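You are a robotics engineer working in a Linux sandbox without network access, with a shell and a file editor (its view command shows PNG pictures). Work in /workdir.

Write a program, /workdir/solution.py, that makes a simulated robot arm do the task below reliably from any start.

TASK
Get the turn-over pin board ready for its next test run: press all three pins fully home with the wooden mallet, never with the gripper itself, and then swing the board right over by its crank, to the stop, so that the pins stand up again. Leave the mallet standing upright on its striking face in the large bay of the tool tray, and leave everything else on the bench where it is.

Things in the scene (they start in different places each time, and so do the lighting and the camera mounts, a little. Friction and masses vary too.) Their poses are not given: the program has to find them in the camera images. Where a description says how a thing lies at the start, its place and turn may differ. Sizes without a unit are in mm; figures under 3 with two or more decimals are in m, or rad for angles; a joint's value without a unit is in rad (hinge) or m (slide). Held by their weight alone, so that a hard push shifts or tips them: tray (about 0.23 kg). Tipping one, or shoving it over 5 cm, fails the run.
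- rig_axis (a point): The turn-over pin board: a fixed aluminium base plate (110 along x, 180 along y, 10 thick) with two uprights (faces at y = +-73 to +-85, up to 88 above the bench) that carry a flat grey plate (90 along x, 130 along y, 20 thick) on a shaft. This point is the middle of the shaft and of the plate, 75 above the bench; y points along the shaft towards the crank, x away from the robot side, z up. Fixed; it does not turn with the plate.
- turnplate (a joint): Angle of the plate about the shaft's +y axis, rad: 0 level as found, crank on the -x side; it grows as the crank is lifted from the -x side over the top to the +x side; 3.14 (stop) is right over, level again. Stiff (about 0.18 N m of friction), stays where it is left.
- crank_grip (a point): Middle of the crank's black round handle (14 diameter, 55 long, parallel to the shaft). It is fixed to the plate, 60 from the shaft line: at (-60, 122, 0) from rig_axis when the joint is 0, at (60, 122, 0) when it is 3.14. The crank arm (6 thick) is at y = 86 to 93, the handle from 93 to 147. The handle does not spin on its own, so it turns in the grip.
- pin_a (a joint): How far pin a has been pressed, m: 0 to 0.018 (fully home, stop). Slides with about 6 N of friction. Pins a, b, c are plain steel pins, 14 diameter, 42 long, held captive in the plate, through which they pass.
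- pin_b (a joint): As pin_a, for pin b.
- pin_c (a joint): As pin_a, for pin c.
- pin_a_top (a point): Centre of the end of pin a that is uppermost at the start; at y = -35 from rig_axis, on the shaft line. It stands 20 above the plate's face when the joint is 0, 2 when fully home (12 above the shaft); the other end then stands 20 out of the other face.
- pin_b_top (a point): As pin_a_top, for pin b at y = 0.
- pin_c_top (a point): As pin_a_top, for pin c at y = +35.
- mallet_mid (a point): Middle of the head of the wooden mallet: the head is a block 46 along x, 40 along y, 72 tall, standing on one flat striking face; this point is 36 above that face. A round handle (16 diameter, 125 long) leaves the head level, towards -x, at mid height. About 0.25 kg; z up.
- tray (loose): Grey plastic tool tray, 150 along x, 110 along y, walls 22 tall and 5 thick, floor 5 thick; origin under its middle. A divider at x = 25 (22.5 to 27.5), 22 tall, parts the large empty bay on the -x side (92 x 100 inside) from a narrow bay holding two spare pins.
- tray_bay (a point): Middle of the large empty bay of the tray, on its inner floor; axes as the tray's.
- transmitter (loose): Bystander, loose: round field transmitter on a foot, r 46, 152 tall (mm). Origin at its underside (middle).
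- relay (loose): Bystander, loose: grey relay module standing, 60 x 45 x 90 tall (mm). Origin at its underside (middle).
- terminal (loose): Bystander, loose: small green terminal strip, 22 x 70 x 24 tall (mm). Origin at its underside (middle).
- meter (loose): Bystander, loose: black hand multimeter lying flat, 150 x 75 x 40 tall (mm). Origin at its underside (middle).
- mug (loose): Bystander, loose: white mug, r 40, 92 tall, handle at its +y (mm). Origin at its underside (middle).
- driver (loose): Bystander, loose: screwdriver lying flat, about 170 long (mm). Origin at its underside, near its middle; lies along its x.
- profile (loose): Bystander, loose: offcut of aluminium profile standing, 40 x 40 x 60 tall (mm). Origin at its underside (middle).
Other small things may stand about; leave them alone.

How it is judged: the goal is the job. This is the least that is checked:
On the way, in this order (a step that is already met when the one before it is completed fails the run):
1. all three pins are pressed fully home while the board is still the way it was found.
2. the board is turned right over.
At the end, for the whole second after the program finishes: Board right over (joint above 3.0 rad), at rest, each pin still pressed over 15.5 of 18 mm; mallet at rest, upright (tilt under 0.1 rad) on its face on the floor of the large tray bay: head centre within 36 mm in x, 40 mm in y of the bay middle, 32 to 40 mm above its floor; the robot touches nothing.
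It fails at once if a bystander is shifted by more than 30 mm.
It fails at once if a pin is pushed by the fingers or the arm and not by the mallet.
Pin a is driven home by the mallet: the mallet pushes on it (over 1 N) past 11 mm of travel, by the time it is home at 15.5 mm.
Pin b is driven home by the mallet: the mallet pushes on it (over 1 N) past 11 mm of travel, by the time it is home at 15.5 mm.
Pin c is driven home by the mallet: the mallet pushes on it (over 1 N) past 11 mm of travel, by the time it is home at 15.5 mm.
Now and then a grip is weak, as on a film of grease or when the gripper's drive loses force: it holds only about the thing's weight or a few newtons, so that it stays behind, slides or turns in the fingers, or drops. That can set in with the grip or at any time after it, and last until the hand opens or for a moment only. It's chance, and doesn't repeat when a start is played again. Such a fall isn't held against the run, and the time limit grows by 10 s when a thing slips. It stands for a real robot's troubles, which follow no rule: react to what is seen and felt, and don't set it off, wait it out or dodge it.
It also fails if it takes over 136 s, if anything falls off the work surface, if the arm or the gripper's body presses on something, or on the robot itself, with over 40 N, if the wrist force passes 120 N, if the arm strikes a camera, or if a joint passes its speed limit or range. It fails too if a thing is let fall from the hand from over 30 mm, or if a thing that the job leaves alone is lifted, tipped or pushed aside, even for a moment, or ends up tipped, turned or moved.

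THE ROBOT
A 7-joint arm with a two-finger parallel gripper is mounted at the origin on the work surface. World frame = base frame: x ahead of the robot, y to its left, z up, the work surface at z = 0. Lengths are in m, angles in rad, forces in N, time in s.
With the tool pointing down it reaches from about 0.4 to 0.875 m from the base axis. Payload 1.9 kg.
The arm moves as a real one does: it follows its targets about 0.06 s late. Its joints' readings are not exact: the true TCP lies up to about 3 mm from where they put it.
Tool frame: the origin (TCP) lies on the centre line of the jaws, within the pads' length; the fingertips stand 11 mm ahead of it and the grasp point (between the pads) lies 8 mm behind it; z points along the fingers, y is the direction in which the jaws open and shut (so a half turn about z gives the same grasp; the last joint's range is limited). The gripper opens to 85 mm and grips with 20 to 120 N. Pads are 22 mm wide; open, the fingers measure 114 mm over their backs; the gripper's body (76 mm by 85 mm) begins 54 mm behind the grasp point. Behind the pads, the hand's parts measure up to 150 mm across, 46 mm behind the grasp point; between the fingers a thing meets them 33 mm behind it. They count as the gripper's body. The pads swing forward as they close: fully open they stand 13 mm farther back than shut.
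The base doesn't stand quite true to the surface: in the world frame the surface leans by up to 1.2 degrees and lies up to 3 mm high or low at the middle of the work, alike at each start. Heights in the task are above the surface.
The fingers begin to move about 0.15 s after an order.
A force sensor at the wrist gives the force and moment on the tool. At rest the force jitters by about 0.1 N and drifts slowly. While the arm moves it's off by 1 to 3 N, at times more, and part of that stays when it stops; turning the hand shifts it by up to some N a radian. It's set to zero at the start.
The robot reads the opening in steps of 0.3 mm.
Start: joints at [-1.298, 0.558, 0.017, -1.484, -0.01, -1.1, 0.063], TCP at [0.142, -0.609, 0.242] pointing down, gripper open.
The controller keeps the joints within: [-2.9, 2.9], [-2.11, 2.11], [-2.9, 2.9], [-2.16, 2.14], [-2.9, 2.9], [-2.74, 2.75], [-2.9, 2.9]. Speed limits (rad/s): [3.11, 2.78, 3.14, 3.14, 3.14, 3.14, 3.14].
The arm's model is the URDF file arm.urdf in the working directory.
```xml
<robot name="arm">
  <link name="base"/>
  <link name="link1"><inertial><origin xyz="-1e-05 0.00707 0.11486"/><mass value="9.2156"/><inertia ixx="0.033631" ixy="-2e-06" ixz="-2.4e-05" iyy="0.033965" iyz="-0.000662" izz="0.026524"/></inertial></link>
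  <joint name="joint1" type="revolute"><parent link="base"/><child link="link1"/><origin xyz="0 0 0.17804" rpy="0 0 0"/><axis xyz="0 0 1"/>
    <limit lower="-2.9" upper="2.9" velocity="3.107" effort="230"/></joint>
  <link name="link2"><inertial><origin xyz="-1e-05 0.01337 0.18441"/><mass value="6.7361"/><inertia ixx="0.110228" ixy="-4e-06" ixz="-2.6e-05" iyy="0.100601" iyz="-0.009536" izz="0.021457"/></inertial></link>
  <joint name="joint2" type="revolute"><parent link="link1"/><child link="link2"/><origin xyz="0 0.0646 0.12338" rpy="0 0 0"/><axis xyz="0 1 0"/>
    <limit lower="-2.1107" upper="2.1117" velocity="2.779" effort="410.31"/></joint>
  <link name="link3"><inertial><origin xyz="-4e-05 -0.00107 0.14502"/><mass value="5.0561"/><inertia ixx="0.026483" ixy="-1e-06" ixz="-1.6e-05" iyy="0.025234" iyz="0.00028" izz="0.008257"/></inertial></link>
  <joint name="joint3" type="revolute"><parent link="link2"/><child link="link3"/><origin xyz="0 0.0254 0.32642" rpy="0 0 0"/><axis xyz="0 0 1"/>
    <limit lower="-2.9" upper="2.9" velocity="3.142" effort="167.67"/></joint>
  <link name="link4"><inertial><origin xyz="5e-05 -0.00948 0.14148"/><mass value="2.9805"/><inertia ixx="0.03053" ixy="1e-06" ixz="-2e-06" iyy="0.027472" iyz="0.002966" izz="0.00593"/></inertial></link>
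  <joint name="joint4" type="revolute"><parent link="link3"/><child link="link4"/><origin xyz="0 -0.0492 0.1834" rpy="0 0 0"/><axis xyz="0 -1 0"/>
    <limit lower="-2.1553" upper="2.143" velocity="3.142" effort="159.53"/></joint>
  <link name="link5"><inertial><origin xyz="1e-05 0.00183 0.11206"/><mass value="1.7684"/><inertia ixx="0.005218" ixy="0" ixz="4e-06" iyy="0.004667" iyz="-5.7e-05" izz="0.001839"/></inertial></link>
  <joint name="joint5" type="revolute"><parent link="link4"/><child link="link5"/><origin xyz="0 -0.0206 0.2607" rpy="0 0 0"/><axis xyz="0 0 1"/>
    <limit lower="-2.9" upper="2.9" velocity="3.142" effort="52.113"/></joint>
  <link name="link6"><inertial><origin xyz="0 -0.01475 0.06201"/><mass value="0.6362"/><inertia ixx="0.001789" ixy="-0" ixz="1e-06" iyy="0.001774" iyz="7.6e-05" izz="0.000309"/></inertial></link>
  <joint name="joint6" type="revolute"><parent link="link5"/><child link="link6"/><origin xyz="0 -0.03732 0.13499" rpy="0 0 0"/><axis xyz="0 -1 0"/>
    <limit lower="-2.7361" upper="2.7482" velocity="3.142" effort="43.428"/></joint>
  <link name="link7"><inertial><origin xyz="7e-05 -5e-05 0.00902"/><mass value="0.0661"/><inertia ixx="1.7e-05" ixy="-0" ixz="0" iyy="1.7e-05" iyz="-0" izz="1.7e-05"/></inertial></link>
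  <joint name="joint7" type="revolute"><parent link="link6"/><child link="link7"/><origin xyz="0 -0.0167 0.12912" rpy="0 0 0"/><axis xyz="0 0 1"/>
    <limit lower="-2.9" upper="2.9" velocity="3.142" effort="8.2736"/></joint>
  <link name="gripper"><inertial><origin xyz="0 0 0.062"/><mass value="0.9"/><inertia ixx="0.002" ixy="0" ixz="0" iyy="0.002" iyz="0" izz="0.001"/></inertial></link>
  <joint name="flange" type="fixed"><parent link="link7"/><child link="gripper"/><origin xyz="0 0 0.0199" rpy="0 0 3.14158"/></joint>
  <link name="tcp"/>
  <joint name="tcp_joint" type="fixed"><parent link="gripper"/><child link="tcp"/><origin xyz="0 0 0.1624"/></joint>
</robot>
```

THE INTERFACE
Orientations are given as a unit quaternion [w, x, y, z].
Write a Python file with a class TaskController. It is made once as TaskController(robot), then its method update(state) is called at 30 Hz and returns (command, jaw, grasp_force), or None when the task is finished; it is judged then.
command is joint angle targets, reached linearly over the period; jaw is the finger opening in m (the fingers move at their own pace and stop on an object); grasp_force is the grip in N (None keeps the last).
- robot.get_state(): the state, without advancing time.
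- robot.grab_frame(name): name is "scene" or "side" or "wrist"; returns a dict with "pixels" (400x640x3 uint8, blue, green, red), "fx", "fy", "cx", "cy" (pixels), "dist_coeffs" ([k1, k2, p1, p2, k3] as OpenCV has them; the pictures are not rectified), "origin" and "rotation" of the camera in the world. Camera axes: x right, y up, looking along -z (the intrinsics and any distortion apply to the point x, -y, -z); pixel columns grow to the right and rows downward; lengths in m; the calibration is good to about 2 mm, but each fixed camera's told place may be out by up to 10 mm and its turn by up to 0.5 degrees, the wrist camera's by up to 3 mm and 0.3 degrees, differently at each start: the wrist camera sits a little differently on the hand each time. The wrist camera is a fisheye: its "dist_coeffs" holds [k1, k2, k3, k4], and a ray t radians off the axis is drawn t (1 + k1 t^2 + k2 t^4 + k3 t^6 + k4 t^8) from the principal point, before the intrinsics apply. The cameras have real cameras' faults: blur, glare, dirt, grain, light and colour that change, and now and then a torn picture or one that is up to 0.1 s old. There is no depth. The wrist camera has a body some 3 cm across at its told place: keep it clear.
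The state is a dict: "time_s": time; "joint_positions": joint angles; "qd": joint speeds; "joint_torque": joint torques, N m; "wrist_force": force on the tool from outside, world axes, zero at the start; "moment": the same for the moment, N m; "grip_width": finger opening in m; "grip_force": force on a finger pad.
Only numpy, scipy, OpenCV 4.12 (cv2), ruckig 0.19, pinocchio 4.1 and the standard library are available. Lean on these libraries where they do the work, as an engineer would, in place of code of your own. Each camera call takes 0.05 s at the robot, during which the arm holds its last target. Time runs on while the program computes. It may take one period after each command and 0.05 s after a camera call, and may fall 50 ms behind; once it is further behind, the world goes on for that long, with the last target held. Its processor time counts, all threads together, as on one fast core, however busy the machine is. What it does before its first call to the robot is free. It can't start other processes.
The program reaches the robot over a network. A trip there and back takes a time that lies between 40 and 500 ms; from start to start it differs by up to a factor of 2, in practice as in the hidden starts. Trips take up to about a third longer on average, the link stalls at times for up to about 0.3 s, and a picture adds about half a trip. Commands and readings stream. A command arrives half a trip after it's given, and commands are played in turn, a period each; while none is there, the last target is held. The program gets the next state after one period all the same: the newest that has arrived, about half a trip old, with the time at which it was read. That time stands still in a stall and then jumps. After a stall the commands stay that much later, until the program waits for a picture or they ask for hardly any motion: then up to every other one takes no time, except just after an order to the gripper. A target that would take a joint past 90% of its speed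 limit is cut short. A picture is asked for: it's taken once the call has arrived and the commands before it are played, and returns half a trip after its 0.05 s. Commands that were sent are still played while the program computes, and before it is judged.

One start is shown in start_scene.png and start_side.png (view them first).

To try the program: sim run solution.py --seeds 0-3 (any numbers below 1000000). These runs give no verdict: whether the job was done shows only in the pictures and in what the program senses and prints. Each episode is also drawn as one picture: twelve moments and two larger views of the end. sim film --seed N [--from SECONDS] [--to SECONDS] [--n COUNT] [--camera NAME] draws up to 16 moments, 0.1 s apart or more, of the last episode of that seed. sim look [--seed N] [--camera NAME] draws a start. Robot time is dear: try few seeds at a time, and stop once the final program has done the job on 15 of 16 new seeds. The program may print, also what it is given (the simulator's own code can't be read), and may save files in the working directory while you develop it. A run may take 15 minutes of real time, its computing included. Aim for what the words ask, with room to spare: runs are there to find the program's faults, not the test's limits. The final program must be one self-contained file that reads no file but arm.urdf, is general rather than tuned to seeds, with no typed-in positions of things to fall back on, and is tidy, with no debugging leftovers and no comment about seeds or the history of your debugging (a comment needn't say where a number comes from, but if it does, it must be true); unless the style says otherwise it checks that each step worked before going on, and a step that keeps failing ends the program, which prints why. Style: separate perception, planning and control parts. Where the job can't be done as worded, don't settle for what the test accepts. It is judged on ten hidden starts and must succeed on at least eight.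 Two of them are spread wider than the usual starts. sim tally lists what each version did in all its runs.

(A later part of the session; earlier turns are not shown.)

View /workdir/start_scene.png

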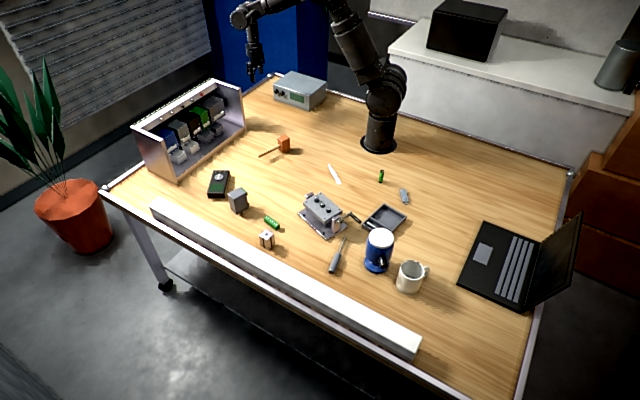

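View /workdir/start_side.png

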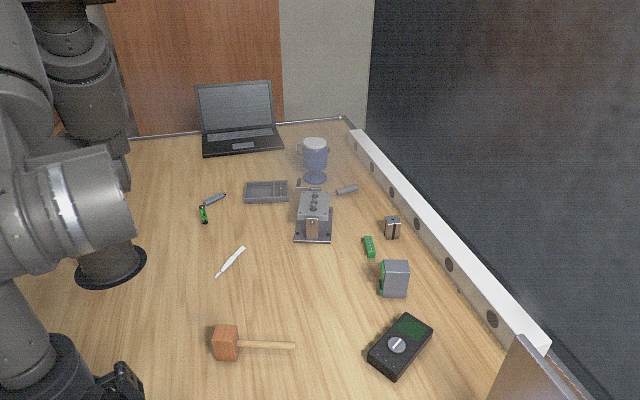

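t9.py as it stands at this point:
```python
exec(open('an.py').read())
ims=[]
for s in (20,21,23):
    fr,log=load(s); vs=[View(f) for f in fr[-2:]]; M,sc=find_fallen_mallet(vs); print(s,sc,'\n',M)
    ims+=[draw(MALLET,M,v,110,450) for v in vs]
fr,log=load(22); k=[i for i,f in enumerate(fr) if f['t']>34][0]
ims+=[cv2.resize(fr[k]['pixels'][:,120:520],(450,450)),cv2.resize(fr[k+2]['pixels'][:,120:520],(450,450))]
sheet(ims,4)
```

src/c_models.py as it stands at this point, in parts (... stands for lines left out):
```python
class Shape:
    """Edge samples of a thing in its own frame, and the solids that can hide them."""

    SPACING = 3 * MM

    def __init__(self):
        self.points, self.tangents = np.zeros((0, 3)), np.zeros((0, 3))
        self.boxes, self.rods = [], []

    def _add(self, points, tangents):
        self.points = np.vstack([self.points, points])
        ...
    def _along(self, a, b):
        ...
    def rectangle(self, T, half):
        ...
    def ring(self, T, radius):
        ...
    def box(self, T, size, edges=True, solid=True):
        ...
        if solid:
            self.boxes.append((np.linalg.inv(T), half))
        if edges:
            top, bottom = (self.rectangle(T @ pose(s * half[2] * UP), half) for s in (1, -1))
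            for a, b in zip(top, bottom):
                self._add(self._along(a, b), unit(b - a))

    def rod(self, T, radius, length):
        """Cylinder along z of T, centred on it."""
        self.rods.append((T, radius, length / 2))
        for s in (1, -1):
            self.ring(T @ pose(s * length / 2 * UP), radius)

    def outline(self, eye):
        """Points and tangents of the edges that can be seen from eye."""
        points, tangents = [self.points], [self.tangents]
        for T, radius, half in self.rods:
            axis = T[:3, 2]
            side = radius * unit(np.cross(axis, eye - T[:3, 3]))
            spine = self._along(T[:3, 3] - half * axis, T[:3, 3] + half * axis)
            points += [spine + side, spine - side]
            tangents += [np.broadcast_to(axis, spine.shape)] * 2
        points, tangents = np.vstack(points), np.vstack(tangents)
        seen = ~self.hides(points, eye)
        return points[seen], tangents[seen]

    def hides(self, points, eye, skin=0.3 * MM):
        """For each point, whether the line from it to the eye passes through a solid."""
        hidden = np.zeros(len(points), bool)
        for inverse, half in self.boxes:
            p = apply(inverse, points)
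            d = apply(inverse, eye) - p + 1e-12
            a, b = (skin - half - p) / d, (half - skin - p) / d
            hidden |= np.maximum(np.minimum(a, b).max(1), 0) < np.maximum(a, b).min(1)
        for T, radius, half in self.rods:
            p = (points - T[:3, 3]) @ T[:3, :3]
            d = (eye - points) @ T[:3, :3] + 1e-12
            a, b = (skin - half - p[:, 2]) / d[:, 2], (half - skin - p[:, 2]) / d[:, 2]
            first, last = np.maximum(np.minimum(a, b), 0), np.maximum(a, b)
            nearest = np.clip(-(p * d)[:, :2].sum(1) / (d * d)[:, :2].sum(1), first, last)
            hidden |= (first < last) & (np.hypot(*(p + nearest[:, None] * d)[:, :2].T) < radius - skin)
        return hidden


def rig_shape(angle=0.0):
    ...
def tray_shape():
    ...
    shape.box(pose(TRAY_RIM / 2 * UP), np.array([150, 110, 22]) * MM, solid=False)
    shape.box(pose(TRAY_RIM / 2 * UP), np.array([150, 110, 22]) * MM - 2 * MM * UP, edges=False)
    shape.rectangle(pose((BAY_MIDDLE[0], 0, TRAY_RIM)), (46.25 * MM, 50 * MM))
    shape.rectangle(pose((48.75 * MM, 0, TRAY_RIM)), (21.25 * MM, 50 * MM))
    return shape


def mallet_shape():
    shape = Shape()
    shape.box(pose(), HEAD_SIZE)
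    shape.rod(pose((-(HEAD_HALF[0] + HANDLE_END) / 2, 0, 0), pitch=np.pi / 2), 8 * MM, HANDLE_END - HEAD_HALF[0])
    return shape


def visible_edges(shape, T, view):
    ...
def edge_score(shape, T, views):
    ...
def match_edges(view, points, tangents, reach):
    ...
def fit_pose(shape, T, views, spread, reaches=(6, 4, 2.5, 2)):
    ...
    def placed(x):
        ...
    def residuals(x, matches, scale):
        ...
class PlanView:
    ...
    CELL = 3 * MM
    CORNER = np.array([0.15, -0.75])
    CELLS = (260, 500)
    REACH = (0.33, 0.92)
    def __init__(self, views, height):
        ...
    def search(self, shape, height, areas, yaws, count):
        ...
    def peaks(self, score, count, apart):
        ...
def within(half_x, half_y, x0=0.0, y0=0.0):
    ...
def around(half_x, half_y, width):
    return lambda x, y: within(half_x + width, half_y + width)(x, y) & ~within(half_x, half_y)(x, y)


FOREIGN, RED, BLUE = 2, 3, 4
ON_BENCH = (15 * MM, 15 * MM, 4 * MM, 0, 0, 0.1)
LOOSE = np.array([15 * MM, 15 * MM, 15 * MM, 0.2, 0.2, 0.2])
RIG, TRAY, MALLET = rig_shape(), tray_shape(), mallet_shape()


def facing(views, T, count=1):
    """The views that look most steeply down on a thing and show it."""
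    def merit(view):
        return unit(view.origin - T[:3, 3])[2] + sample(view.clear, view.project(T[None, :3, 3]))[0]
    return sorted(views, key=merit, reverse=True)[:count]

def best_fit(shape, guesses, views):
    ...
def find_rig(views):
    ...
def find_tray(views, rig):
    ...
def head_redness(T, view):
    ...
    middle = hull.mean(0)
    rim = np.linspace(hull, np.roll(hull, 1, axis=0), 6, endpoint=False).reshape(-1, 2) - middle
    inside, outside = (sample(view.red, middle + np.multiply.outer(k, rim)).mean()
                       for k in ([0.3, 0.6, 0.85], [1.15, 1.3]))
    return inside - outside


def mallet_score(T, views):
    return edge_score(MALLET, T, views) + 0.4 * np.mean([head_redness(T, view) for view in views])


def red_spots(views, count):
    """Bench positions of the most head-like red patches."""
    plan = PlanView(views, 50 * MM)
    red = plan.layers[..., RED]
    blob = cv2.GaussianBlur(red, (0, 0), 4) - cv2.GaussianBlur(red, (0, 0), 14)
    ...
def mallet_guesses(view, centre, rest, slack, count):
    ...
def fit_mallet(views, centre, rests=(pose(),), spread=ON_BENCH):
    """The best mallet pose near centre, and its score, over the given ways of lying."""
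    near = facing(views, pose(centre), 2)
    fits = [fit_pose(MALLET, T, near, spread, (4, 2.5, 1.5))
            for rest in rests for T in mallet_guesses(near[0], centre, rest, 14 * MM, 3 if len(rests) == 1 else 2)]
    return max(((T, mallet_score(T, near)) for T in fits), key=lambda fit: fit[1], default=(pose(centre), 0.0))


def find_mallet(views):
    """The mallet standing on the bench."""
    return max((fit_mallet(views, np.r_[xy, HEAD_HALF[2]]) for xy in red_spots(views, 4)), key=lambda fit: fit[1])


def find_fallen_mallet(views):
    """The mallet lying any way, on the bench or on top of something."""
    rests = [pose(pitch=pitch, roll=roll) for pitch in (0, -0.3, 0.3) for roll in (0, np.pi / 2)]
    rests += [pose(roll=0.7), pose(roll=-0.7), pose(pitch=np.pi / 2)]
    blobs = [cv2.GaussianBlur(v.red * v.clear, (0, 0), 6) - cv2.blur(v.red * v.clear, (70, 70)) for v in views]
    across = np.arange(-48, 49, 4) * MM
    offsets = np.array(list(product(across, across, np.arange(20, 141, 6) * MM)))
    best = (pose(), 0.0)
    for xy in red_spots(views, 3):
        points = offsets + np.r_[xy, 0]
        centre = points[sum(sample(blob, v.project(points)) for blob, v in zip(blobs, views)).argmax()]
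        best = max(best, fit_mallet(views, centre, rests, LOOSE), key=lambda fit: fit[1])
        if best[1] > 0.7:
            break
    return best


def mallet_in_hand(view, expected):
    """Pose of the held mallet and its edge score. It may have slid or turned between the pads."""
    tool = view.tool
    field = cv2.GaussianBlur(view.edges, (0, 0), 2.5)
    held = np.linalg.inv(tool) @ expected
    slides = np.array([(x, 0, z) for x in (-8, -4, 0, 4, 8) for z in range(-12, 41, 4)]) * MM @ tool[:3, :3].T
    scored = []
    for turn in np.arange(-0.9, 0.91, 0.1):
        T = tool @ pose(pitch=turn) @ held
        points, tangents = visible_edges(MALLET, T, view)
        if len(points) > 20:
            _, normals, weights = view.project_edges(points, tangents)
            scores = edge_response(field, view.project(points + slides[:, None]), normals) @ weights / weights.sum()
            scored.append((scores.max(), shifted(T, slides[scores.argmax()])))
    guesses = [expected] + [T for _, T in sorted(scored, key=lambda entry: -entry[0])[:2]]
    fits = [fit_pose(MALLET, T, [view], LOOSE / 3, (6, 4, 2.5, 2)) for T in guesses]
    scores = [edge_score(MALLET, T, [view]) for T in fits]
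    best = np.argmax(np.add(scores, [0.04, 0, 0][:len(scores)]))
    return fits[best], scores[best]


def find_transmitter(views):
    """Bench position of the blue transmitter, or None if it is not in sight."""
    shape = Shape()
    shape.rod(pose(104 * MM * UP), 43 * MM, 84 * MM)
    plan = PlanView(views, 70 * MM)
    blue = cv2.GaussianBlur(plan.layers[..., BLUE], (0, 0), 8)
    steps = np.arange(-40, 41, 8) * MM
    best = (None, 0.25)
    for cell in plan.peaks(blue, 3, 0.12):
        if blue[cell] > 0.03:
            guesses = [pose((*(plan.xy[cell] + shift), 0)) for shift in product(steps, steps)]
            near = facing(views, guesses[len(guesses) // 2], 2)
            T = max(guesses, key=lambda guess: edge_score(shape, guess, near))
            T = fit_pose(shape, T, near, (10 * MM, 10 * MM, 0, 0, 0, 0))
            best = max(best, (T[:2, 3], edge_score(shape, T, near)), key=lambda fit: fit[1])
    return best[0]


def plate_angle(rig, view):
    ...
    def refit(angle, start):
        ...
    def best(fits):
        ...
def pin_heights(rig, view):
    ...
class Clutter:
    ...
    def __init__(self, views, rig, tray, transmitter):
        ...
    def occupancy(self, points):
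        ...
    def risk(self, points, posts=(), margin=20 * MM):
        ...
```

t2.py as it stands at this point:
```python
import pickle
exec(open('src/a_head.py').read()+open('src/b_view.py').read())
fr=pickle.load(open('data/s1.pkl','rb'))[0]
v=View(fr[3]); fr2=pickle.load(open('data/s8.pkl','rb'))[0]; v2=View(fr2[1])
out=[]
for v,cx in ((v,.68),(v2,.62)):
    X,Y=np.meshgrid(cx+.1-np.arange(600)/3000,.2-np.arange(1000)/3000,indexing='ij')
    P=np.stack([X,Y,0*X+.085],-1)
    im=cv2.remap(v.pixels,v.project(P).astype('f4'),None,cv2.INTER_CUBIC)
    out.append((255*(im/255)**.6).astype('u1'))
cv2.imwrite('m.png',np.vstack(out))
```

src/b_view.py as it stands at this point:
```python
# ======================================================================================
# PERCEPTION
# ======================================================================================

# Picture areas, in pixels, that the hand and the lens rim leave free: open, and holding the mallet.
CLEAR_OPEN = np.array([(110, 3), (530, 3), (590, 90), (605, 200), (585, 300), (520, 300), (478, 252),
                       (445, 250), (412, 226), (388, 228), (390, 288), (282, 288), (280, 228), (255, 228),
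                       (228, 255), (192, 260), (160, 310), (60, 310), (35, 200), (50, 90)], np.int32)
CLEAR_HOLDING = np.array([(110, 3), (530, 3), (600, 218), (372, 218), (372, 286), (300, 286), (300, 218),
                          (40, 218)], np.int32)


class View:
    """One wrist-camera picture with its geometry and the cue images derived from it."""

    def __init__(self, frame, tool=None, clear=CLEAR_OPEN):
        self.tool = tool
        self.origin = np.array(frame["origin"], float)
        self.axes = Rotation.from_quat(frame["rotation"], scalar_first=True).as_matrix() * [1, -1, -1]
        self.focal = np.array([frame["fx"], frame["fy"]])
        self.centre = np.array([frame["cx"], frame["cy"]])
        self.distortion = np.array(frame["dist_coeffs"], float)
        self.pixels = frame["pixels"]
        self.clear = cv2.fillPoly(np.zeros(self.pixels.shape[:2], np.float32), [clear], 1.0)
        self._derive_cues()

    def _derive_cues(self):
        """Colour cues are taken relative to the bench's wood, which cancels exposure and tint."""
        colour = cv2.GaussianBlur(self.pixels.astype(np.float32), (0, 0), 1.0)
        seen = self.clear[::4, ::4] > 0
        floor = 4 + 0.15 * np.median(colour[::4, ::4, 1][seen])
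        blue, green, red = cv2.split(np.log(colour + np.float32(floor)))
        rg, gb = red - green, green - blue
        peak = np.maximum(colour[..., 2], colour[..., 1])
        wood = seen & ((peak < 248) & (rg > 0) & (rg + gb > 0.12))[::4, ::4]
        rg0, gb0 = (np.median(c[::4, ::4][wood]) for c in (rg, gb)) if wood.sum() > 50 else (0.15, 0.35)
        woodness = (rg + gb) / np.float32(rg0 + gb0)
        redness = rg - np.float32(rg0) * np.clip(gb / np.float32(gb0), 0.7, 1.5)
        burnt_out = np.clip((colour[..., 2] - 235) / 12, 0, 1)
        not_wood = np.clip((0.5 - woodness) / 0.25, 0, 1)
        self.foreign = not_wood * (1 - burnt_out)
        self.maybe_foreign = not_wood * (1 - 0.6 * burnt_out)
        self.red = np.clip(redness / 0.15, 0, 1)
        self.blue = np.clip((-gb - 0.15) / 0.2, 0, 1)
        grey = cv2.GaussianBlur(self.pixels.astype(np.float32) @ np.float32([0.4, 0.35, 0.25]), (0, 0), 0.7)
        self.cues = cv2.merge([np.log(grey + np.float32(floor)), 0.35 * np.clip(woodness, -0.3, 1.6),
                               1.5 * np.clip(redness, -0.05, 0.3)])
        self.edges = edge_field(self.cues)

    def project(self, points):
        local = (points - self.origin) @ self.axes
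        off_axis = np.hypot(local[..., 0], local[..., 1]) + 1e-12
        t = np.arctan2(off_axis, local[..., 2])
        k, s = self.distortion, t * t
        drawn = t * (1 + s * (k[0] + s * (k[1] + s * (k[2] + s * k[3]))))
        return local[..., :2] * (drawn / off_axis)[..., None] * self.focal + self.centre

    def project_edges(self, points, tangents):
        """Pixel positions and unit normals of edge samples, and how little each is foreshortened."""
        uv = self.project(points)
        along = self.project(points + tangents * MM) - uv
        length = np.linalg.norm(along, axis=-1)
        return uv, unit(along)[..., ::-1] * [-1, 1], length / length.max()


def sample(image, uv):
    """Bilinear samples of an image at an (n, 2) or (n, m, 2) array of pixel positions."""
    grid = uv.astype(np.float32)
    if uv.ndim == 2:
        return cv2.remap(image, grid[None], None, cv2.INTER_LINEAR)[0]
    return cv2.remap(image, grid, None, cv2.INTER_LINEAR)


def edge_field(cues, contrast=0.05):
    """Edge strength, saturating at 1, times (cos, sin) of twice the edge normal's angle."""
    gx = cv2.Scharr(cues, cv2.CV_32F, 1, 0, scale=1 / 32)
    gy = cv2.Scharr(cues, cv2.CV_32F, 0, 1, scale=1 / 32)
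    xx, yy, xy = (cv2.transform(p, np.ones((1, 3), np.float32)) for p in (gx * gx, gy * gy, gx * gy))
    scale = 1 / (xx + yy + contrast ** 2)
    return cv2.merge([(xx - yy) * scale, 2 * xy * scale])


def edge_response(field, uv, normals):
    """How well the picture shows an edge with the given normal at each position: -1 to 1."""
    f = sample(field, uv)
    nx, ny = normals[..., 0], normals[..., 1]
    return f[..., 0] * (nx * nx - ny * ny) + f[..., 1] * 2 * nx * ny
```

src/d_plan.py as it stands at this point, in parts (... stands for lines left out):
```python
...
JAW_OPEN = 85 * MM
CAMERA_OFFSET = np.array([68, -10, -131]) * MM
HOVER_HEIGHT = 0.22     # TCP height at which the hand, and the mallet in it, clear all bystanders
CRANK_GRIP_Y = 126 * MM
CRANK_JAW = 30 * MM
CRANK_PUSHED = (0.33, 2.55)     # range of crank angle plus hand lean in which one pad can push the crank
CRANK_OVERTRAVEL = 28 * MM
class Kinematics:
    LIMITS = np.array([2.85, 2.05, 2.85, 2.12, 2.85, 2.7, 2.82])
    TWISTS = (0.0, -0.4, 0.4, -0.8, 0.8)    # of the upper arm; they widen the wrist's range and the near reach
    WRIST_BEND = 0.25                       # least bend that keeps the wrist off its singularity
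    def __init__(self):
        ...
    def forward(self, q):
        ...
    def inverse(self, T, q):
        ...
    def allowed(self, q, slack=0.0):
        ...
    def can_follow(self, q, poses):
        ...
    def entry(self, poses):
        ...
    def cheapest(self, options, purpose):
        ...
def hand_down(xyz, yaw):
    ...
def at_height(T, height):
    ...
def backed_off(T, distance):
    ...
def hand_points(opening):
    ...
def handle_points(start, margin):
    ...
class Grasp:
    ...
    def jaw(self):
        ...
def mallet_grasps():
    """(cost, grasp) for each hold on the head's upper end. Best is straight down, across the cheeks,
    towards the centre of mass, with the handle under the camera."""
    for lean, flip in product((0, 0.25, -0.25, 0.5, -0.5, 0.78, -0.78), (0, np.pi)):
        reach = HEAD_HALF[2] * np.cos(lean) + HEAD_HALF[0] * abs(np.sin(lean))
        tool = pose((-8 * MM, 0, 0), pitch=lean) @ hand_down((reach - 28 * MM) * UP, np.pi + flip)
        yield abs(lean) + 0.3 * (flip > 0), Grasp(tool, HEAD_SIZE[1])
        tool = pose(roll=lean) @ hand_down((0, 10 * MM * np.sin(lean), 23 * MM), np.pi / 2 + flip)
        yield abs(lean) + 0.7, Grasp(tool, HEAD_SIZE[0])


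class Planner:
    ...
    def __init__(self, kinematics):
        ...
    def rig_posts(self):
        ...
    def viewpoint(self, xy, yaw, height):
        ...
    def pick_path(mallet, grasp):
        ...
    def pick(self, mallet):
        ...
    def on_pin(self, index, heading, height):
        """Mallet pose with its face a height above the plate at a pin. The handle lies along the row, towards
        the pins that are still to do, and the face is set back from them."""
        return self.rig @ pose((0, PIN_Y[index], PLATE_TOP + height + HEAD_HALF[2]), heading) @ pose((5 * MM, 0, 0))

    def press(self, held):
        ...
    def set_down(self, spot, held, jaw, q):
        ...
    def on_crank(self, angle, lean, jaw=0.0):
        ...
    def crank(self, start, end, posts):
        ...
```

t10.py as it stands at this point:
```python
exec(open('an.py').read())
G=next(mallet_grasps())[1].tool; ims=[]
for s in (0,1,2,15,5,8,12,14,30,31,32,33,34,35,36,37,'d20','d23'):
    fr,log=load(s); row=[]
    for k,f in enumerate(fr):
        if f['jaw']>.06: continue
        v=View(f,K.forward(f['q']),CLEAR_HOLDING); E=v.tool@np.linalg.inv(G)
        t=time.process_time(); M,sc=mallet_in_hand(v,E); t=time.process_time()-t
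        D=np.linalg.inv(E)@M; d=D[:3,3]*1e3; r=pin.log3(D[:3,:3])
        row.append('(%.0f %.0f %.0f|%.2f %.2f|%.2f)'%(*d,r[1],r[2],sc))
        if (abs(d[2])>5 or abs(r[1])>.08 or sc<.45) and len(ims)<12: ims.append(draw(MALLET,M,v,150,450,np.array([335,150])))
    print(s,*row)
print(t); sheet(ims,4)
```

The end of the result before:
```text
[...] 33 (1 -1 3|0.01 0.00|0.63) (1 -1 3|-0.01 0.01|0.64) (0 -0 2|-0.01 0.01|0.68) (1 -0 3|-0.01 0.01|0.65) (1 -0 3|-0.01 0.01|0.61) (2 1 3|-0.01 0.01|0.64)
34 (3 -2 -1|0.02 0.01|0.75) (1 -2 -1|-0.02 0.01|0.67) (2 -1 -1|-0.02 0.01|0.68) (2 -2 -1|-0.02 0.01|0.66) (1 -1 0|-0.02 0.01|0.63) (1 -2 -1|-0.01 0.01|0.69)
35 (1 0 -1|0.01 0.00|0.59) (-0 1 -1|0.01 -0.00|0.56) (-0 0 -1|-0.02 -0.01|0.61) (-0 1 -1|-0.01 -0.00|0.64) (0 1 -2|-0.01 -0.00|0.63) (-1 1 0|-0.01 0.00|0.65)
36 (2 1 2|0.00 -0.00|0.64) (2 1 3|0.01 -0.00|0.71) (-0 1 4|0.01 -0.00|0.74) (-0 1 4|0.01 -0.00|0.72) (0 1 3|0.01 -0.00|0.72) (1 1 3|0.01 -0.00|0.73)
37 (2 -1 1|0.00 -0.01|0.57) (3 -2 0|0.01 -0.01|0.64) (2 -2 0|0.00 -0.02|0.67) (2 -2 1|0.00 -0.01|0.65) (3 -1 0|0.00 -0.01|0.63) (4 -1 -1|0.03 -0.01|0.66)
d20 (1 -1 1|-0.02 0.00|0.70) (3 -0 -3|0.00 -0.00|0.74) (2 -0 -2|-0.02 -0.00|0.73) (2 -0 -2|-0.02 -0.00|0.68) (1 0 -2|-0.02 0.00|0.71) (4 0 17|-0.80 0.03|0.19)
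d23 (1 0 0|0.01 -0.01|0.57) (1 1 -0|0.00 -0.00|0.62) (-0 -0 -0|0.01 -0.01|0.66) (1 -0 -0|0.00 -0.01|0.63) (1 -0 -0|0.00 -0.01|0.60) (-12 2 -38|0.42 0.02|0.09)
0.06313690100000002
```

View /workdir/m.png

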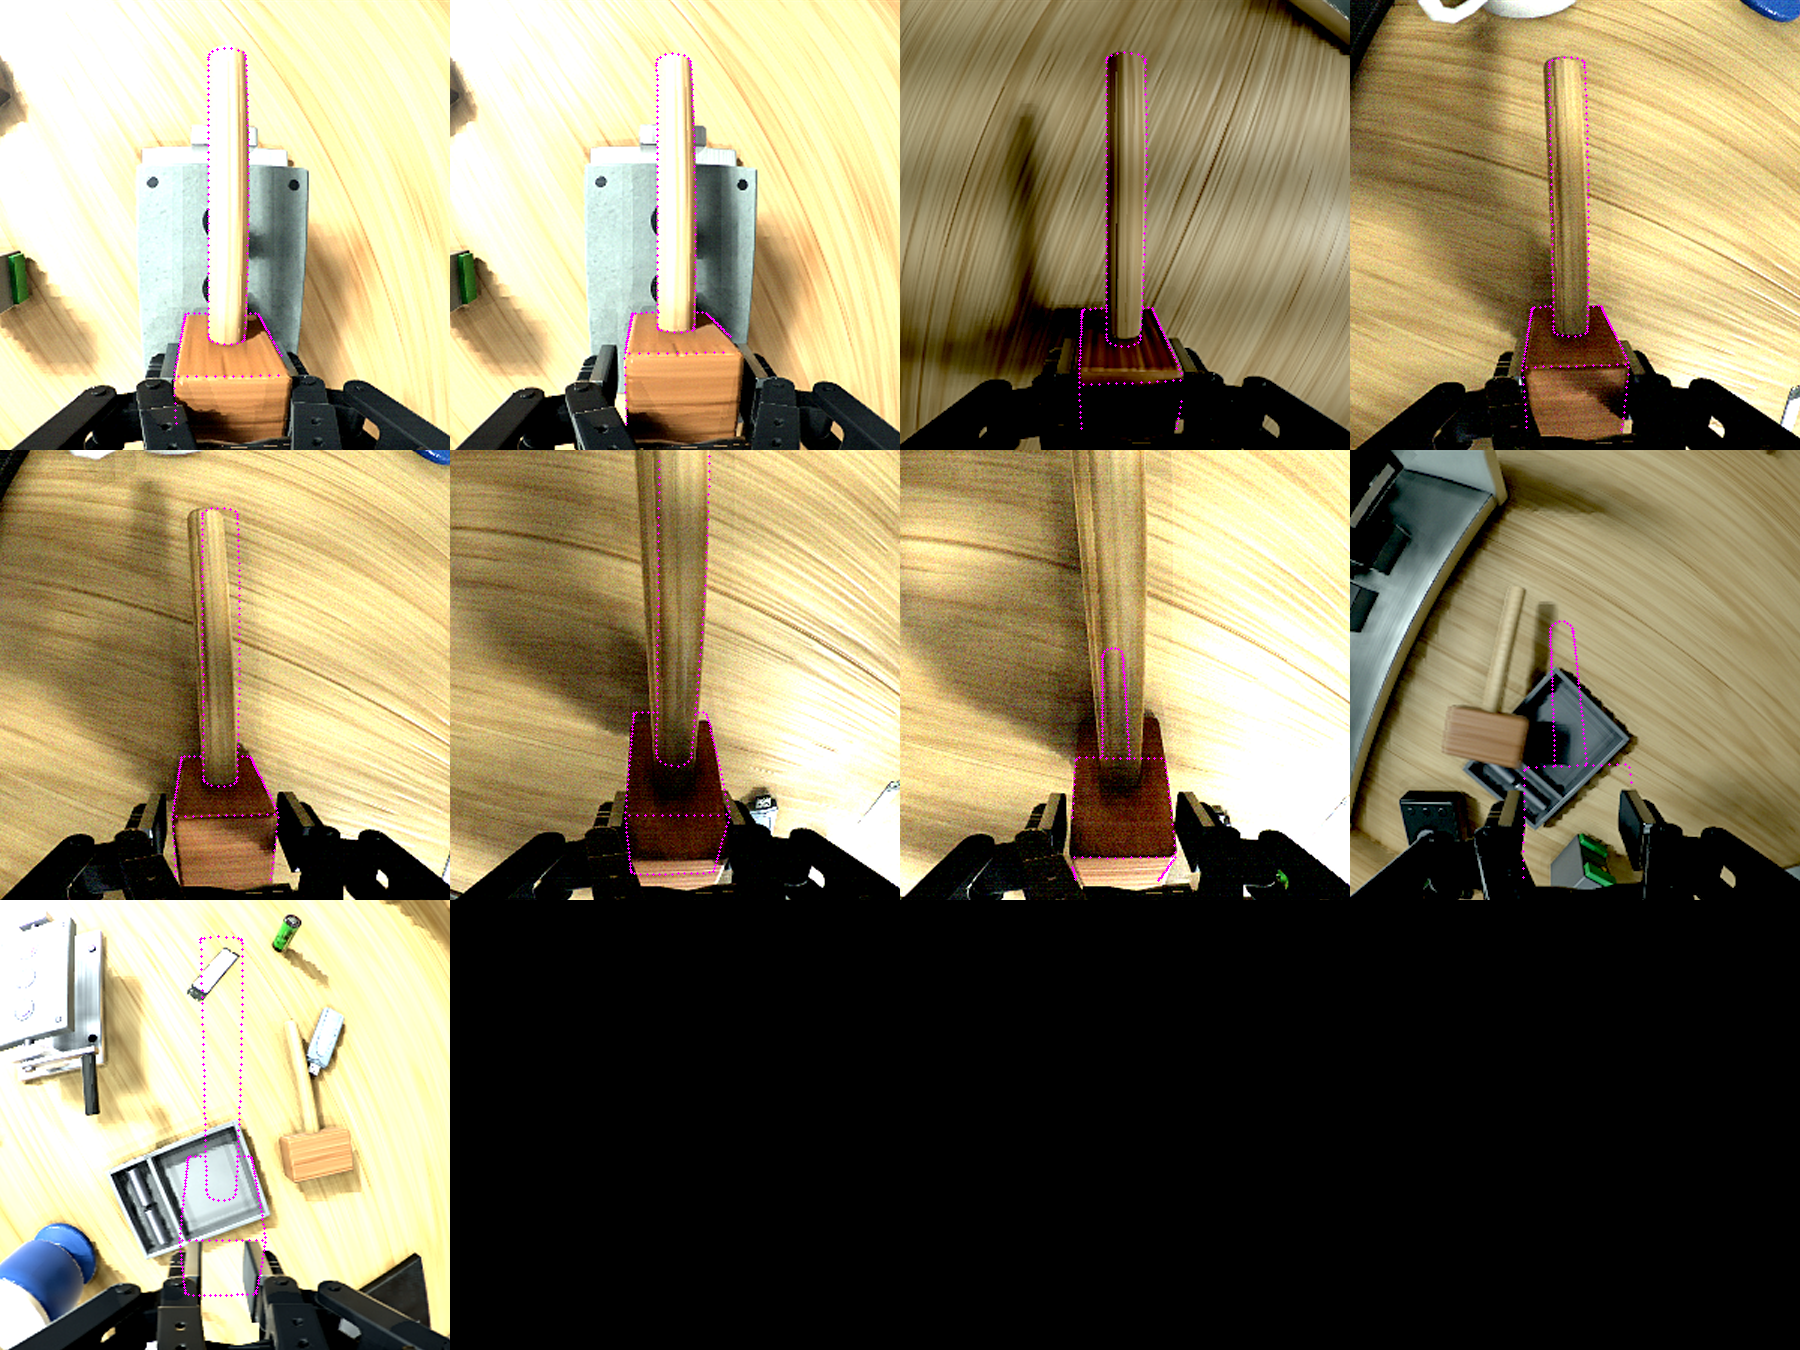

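```bash
cd /workdir; python3 - <<'E'
s=open('src/c_models.py').read()
s=s.replace('''    """Edge samples of a thing in its own frame, and the solids that can hide them."""''','''    """Edge samples of a thing in its own frame, and the solids that can hide them.

    The length of a sample's tangent is its weight in scores and fits.
    """''')
s=s.replace('''    def rod(self, T, radius, length):
        """Cylinder along z of T, centred on it."""
        self.rods.append((T, radius, length / 2))''','''    def rod(self, T, radius, length, weight=1.0):
        """Cylinder along z of T, centred on it; weight is that of its two flanks."""
        self.rods.append((T, radius, length / 2, weight))''')
s=s.replace("for T, radius, half in self.rods:\n            axis","for T, radius, half, weight in self.rods:\n            axis").replace("np.broadcast_to(axis, spine.shape)","np.broadcast_to(weight * axis, spine.shape)")
s=s.replace("for T, radius, half in self.rods:","for T, radius, half, _ in self.rods:")
s=s.replace('''def mallet_shape():''','''def mallet_shape(handle_weight=1.0):''').replace('''    shape.rod(pose((-(HEAD_HALF[0] + HANDLE_END) / 2, 0, 0), pitch=np.pi / 2), 8 * MM, HANDLE_END - HEAD_HALF[0])''','''    shape.rod(pose((-(HEAD_HALF[0] + HANDLE_END) / 2, 0, 0), pitch=np.pi / 2), 8 * MM, HANDLE_END - HEAD_HALF[0],
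              handle_weight)''')
s=s.replace("RIG, TRAY, MALLET = rig_shape(), tray_shape(), mallet_shape()\n","RIG, TRAY, MALLET = rig_shape(), tray_shape(), mallet_shape()\nCLOSE_MALLET = mallet_shape(handle_weight=0.35)     # from close by, the handle's grain passes for its flanks\n")
a=s.index("def mallet_in_hand"); b=s.index("def find_transmitter")
s=s[:a]+'''def mallet_in_hand(view, expected):
    """Pose of the mallet between the pads, where it may have slid or turned, and its edge score."""
    tool = view.tool
    field = cv2.GaussianBlur(view.edges, (0, 0), 2.5)
    in_tool = np.linalg.inv(tool) @ expected
    slides = np.array(list(product((-8, -4, 0, 4, 8), [0], range(-12, 41, 4)))) * MM @ tool[:3, :3].T
    scored = []
    for turn, skew in product(np.arange(-0.9, 0.91, 0.1), (-0.04, 0, 0.04)):
        T = tool @ pose(yaw=skew, pitch=turn) @ in_tool
        points, tangents = visible_edges(CLOSE_MALLET, T, view)
        if len(points) > 20:
            _, normals, weights = view.project_edges(points, tangents)
            responses = edge_response(field, view.project(points + slides[:, None]), normals)
            scores = responses @ weights / max(weights.sum(), 50) - 0.1 * abs(turn)
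            scored.append((scores.max(), shifted(T, slides[scores.argmax()])))
    guesses = [expected] + [T for _, T in sorted(scored, key=lambda entry: -entry[0])[:3]]
    fits = [fit_pose(CLOSE_MALLET, T, [view], LOOSE / 3, (6, 4, 2.5, 2)) for T in guesses]
    fits = [(T, edge_score(CLOSE_MALLET, T, [view])) for T in fits]
    return max(fits, key=lambda fit: fit[1] - np.dot(separation(fit[0], expected), (3.0, 0.2)))


'''+s[b:]
a=s.index("def find_fallen_mallet"); b=s.index("def mallet_in_hand")
s=s[:a]+'''def find_fallen_mallet(views, near, radius):
    """The mallet lying any way within a radius of a place, on the bench or on top of something."""
    rests = [pose(pitch=pitch, roll=roll) for pitch in (0, -0.3, 0.3) for roll in (0, np.pi / 2)]
    rests += [pose(roll=0.7), pose(roll=-0.7), pose(pitch=np.pi / 2)]
    across = np.arange(-radius, radius, 7 * MM)
    points = np.stack(np.meshgrid(across + near[0], across + near[1], np.arange(20, 141, 12) * MM), -1)
    points = points.reshape(len(across), -1, 3)
    total, weights = 0, 0.2
    for view in views:
        blob = cv2.GaussianBlur(view.redness, (0, 0), 5) - cv2.blur(np.maximum(view.redness, 0), (90, 90))
        uv = view.project(points)
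        weight = sample(view.clear, uv) * unit(view.origin - points)[..., 2] ** 4
        total, weights = total + weight * sample(blob, uv), weights + weight
    points, redness = points.reshape(-1, 3), (total / weights).ravel()
    best = (pose(), 0.0)
    for _ in range(4):
        centre = points[redness.argmax()]
        redness[np.linalg.norm(points[:, :2] - centre[:2], axis=1) < 45 * MM] = -1
        best = max(best, fit_mallet(views, centre, rests, LOOSE), key=lambda fit: fit[1])
        print('   ', centre, best[0][:3,3], best[1])
        if best[1] > 0.7:
            break
    return best


'''+s[b:]
s=s.replace('''def mallet_score(T, views):
    return edge_score(MALLET, T, views) + 0.4 * np.mean([head_redness(T, view) for view in views])''','''def mallet_score(T, views):
    """Edges and colour, marked down for a pose that sinks into the bench."""
    sunk = max(0.0, -apply(T, box_corners(HEAD_SIZE))[:, 2].min() - 8 * MM)
    return edge_score(MALLET, T, views) + 0.4 * np.mean([head_redness(T, view) for view in views]) - 20 * sunk''')
s=s.replace("rest, 14 * MM, 3 if len(rests) == 1 else 2)]","rest, 18 * MM, 3)]")
open('src/c_models.py','w').write(s)
s=open('src/b_view.py').read()
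s=s.replace("        self.red = np.clip(redness / 0.15, 0, 1)\n","        lit = np.clip(peak / np.float32(floor) - 1, 0, 1)\n        self.redness = np.clip(redness, -0.1, 0.2) * lit\n        self.red = np.clip((self.redness + 0.06 * burnt_out * (woodness > 1)) / 0.15, 0, 1)\n")
open('src/b_view.py','w').write(s)
s=open('src/d_plan.py').read()
s=s.replace("pose((-8 * MM, 0, 0), pitch=lean)","pose((-11 * MM, 0, 0), pitch=lean)").replace("pose((5 * MM, 0, 0))","pose((6 * MM, 0, 0))")
open('src/d_plan.py','w').write(s)
E
sed -i 's/^G=next(mallet_grasps())\[1\].tool/G=hand_down((-.008,0,.008),np.pi)/' t10.py; python3 t10.py
cat > t9.py <<'E'
exec(open('an.py').read())
ims=[]
for s in ('d20','d21','d23','d22',30):
    fr,log=load(s); fr=fr[-2:] if s not in('d22',30) else [f for f in fr if (23<f['t']<28 if s=='d22' else 33<f['t']<35)]
    vs=[View(f) for f in fr]; t=time.process_time(); M,sc=find_fallen_mallet(vs,(vs[0].origin+vs[1].origin)/2,.3); print(s,sc,tilt_of(M),time.process_time()-t)
    ims+=[draw(MALLET,M,v,90,400) for v in vs]
sheet(ims,4)
E
python3 t9.py
```

View /workdir/m.png

```text
0 (2 0 0|0.03 -0.00|0.53) (1 1 0|-0.00 -0.00|0.54) (-0 0 10|-0.03 -0.00|0.63) (-4 1 11|-0.13 -0.00|0.69) (1 1 -3|-0.00 -0.00|0.64) (0 1 -1|-0.00 -0.00|0.62) (0 1 -1|-0.01 -0.00|0.60) (1 1 -1|-0.01 -0.00|0.54)
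1 (3 -2 -5|0.04 0.01|0.57) (-4 -2 3|-0.01 -0.01|0.66) (-2 -2 4|-0.02 -0.01|0.72) (-2 -2 4|-0.01 -0.01|0.70) (-1 -2 4|-0.01 -0.01|0.70) (-0 -1 3|-0.01 -0.00|0.62)
2 (2 -0 -1|0.00 -0.01|0.59) (3 -0 -3|0.02 -0.01|0.67) (2 -0 -2|0.01 -0.01|0.68) (2 0 -3|0.02 -0.01|0.67) (3 0 -3|0.01 -0.01|0.66) (3 1 -2|0.01 -0.01|0.66)
15 (1 -4 2|-0.01 -0.00|0.60) (3 -3 1|-0.02 -0.00|0.61) (2 -3 1|-0.01 -0.00|0.63) (2 -3 0|-0.01 -0.00|0.62) (2 -3 0|-0.01 -0.00|0.62) (2 -3 -1|0.00 -0.00|0.60)
5 (3 1 2|0.05 0.00|0.68) (3 -0 3|0.04 -0.00|0.62) (3 1 3|-0.00 -0.01|0.56) (3 0 1|0.01 -0.00|0.55) (3 1 0|0.02 -0.01|0.59) (5 0 2|0.04 0.01|0.57)
8 (2 -1 -0|0.03 0.00|0.64) (0 -2 1|0.02 0.00|0.66) (1 -1 1|0.02 0.00|0.67) (1 -1 1|0.02 0.01|0.65) (0 -1 1|0.03 0.01|0.64) (2 -1 -3|0.02 0.00|0.65)
12 (4 0 -1|0.10 0.00|0.52) (4 -0 0|0.02 0.00|0.55) (1 0 2|0.01 0.00|0.62) (2 0 -4|0.10 0.00|0.60) (2 -0 -0|0.00 -0.00|0.59) (4 1 1|0.05 0.01|0.66)
14 (1 0 1|-0.00 -0.01|0.52) (-0 -0 0|-0.02 -0.01|0.64) (-1 1 0|-0.01 -0.01|0.65) (-0 0 0|-0.01 -0.00|0.63) (-1 1 0|-0.01 -0.01|0.61) (-1 1 0|-0.02 -0.00|0.58)
30 (2 0 -3|0.03 0.04|0.57) (3 -1 -6|0.04 0.06|0.63) (-7 -0 1|0.57 0.04|0.65) (-6 -1 5|0.41 0.04|0.60) (2 0 -2|0.02 -0.00|0.59) (2 -0 -3|0.01 0.00|0.57) (0 0 -1|0.01 0.00|0.61) (1 0 -3|0.01 0.00|0.59) (3 1 -6|0.06 0.00|0.61) (0 1 -3|0.04 0.01|0.70)
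31 (3 1 -0|-0.01 -0.01|0.56) (6 2 -2|0.03 -0.00|0.66) (4 2 -1|0.02 -0.00|0.68) (4 2 -0|0.02 -0.00|0.68) (5 2 -2|0.03 -0.00|0.68) (5 3 -0|0.01 -0.00|0.68)
32 (3 -1 -2|-0.02 -0.00|0.63) (3 -1 -0|-0.02 -0.01|0.67) (2 -1 -0|-0.02 -0.01|0.66) (3 -1 -0|-0.02 -0.01|0.66) (3 -1 -1|-0.01 -0.01|0.65) (3 -2 -1|-0.02 -0.01|0.64)
33 (1 -1 4|0.00 0.01|0.62) (2 -0 2|-0.01 0.01|0.58) (0 -0 2|-0.01 0.01|0.62) (1 -0 2|-0.01 0.01|0.60) (1 -0 2|-0.01 0.01|0.59) (2 1 3|-0.01 0.01|0.59)
34 (3 -2 -1|0.02 0.01|0.71) (3 -1 -2|0.02 0.02|0.66) (3 -1 -2|0.02 0.02|0.66) (4 -1 -2|0.02 0.02|0.64) (3 -1 -2|0.03 0.02|0.63) (4 -1 -8|0.00 0.01|0.67)
35 (1 0 -0|0.01 -0.00|0.59) (0 1 -1|0.01 -0.00|0.54) (2 0 -3|0.03 -0.00|0.58) (-0 1 -1|-0.01 -0.00|0.58) (0 1 -2|-0.01 -0.00|0.60) (-0 1 -2|-0.01 -0.01|0.58)
36 (1 1 3|0.00 -0.00|0.58) (2 1 3|0.01 -0.00|0.66) (-0 1 4|0.00 -0.00|0.69) (-0 1 3|0.01 -0.00|0.67) (0 1 4|0.01 -0.00|0.68) (1 1 3|0.01 -0.00|0.68)
37 (2 -1 0|0.01 -0.02|0.54) (5 -1 -4|0.06 -0.01|0.62) (3 -1 -1|0.03 -0.01|0.64) (3 -1 -1|0.03 -0.01|0.65) (4 -1 -1|0.03 -0.01|0.63) (4 -1 -2|0.04 -0.01|0.62)
d20 (3 -1 -1|0.01 0.00|0.60) (3 -0 -3|0.01 -0.00|0.69) (3 0 -3|0.01 0.00|0.70) (3 -0 -3|0.01 0.00|0.67) (3 0 -3|0.01 0.00|0.70) (1 -0 2|-0.04 0.01|0.13)
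d23 (1 0 -1|0.02 -0.01|0.59) (2 1 -2|0.01 -0.00|0.60) (0 -0 -0|0.00 -0.01|0.63) (1 0 -1|0.01 -0.01|0.62) (1 -0 -0|0.00 -0.01|0.59) (-9 -1 -11|-0.01 -0.04|0.10)
0.12184740200000022
    [ 0.4955 -0.5423  0.104 ] [ 0.5024 -0.5431  0.1034] 0.42833908070074744
    [ 0.5375 -0.5633  0.02  ] [ 0.5173 -0.5666  0.0206] 0.8804986594046621
d20 0.8804986594046621 1.5438594233042937 2.0121546840000004
    [ 0.418  -0.0228  0.02  ] [ 0.4132 -0.0092  0.0193] 0.3148114849465863
    [ 0.46   -0.1418  0.14  ] [ 0.4771 -0.1404  0.1332] 0.6154789612267166
    [ 0.726  -0.0298  0.068 ] [ 0.4771 -0.1404  0.1332] 0.6154789612267166
    [ 0.376  -0.0508  0.02  ] [ 0.4771 -0.1404  0.1332] 0.6154789612267166
d21 0.6154789612267166 0.04580402316055764 3.8042249879999996
    [0.3696 0.3661 0.02  ] [0.3446 0.3615 0.0201] 0.6556157059016527
    [0.3276 0.3871 0.02  ] [0.345  0.3634 0.0212] 0.6732068432951096
    [0.6496 0.3941 0.02  ] [0.345  0.3634 0.0212] 0.6732068432951096
    [0.4046 0.3311 0.104 ] [0.345  0.3634 0.0212] 0.6732068432951096
d23 0.6732068432951096 1.5426197993593525 3.856065653
Traceback (most recent call last):
  File "/workdir/t9.py", line 5, in <module>
    vs=[View(f) for f in fr]; t=time.process_time(); M,sc=find_fallen_mallet(vs,(vs[0].origin+vs[1].origin)/2,.3); print(s,sc,tilt_of(M),time.process_time()-t)
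                                                                                              ~~^^^
IndexError: list index out of range
```

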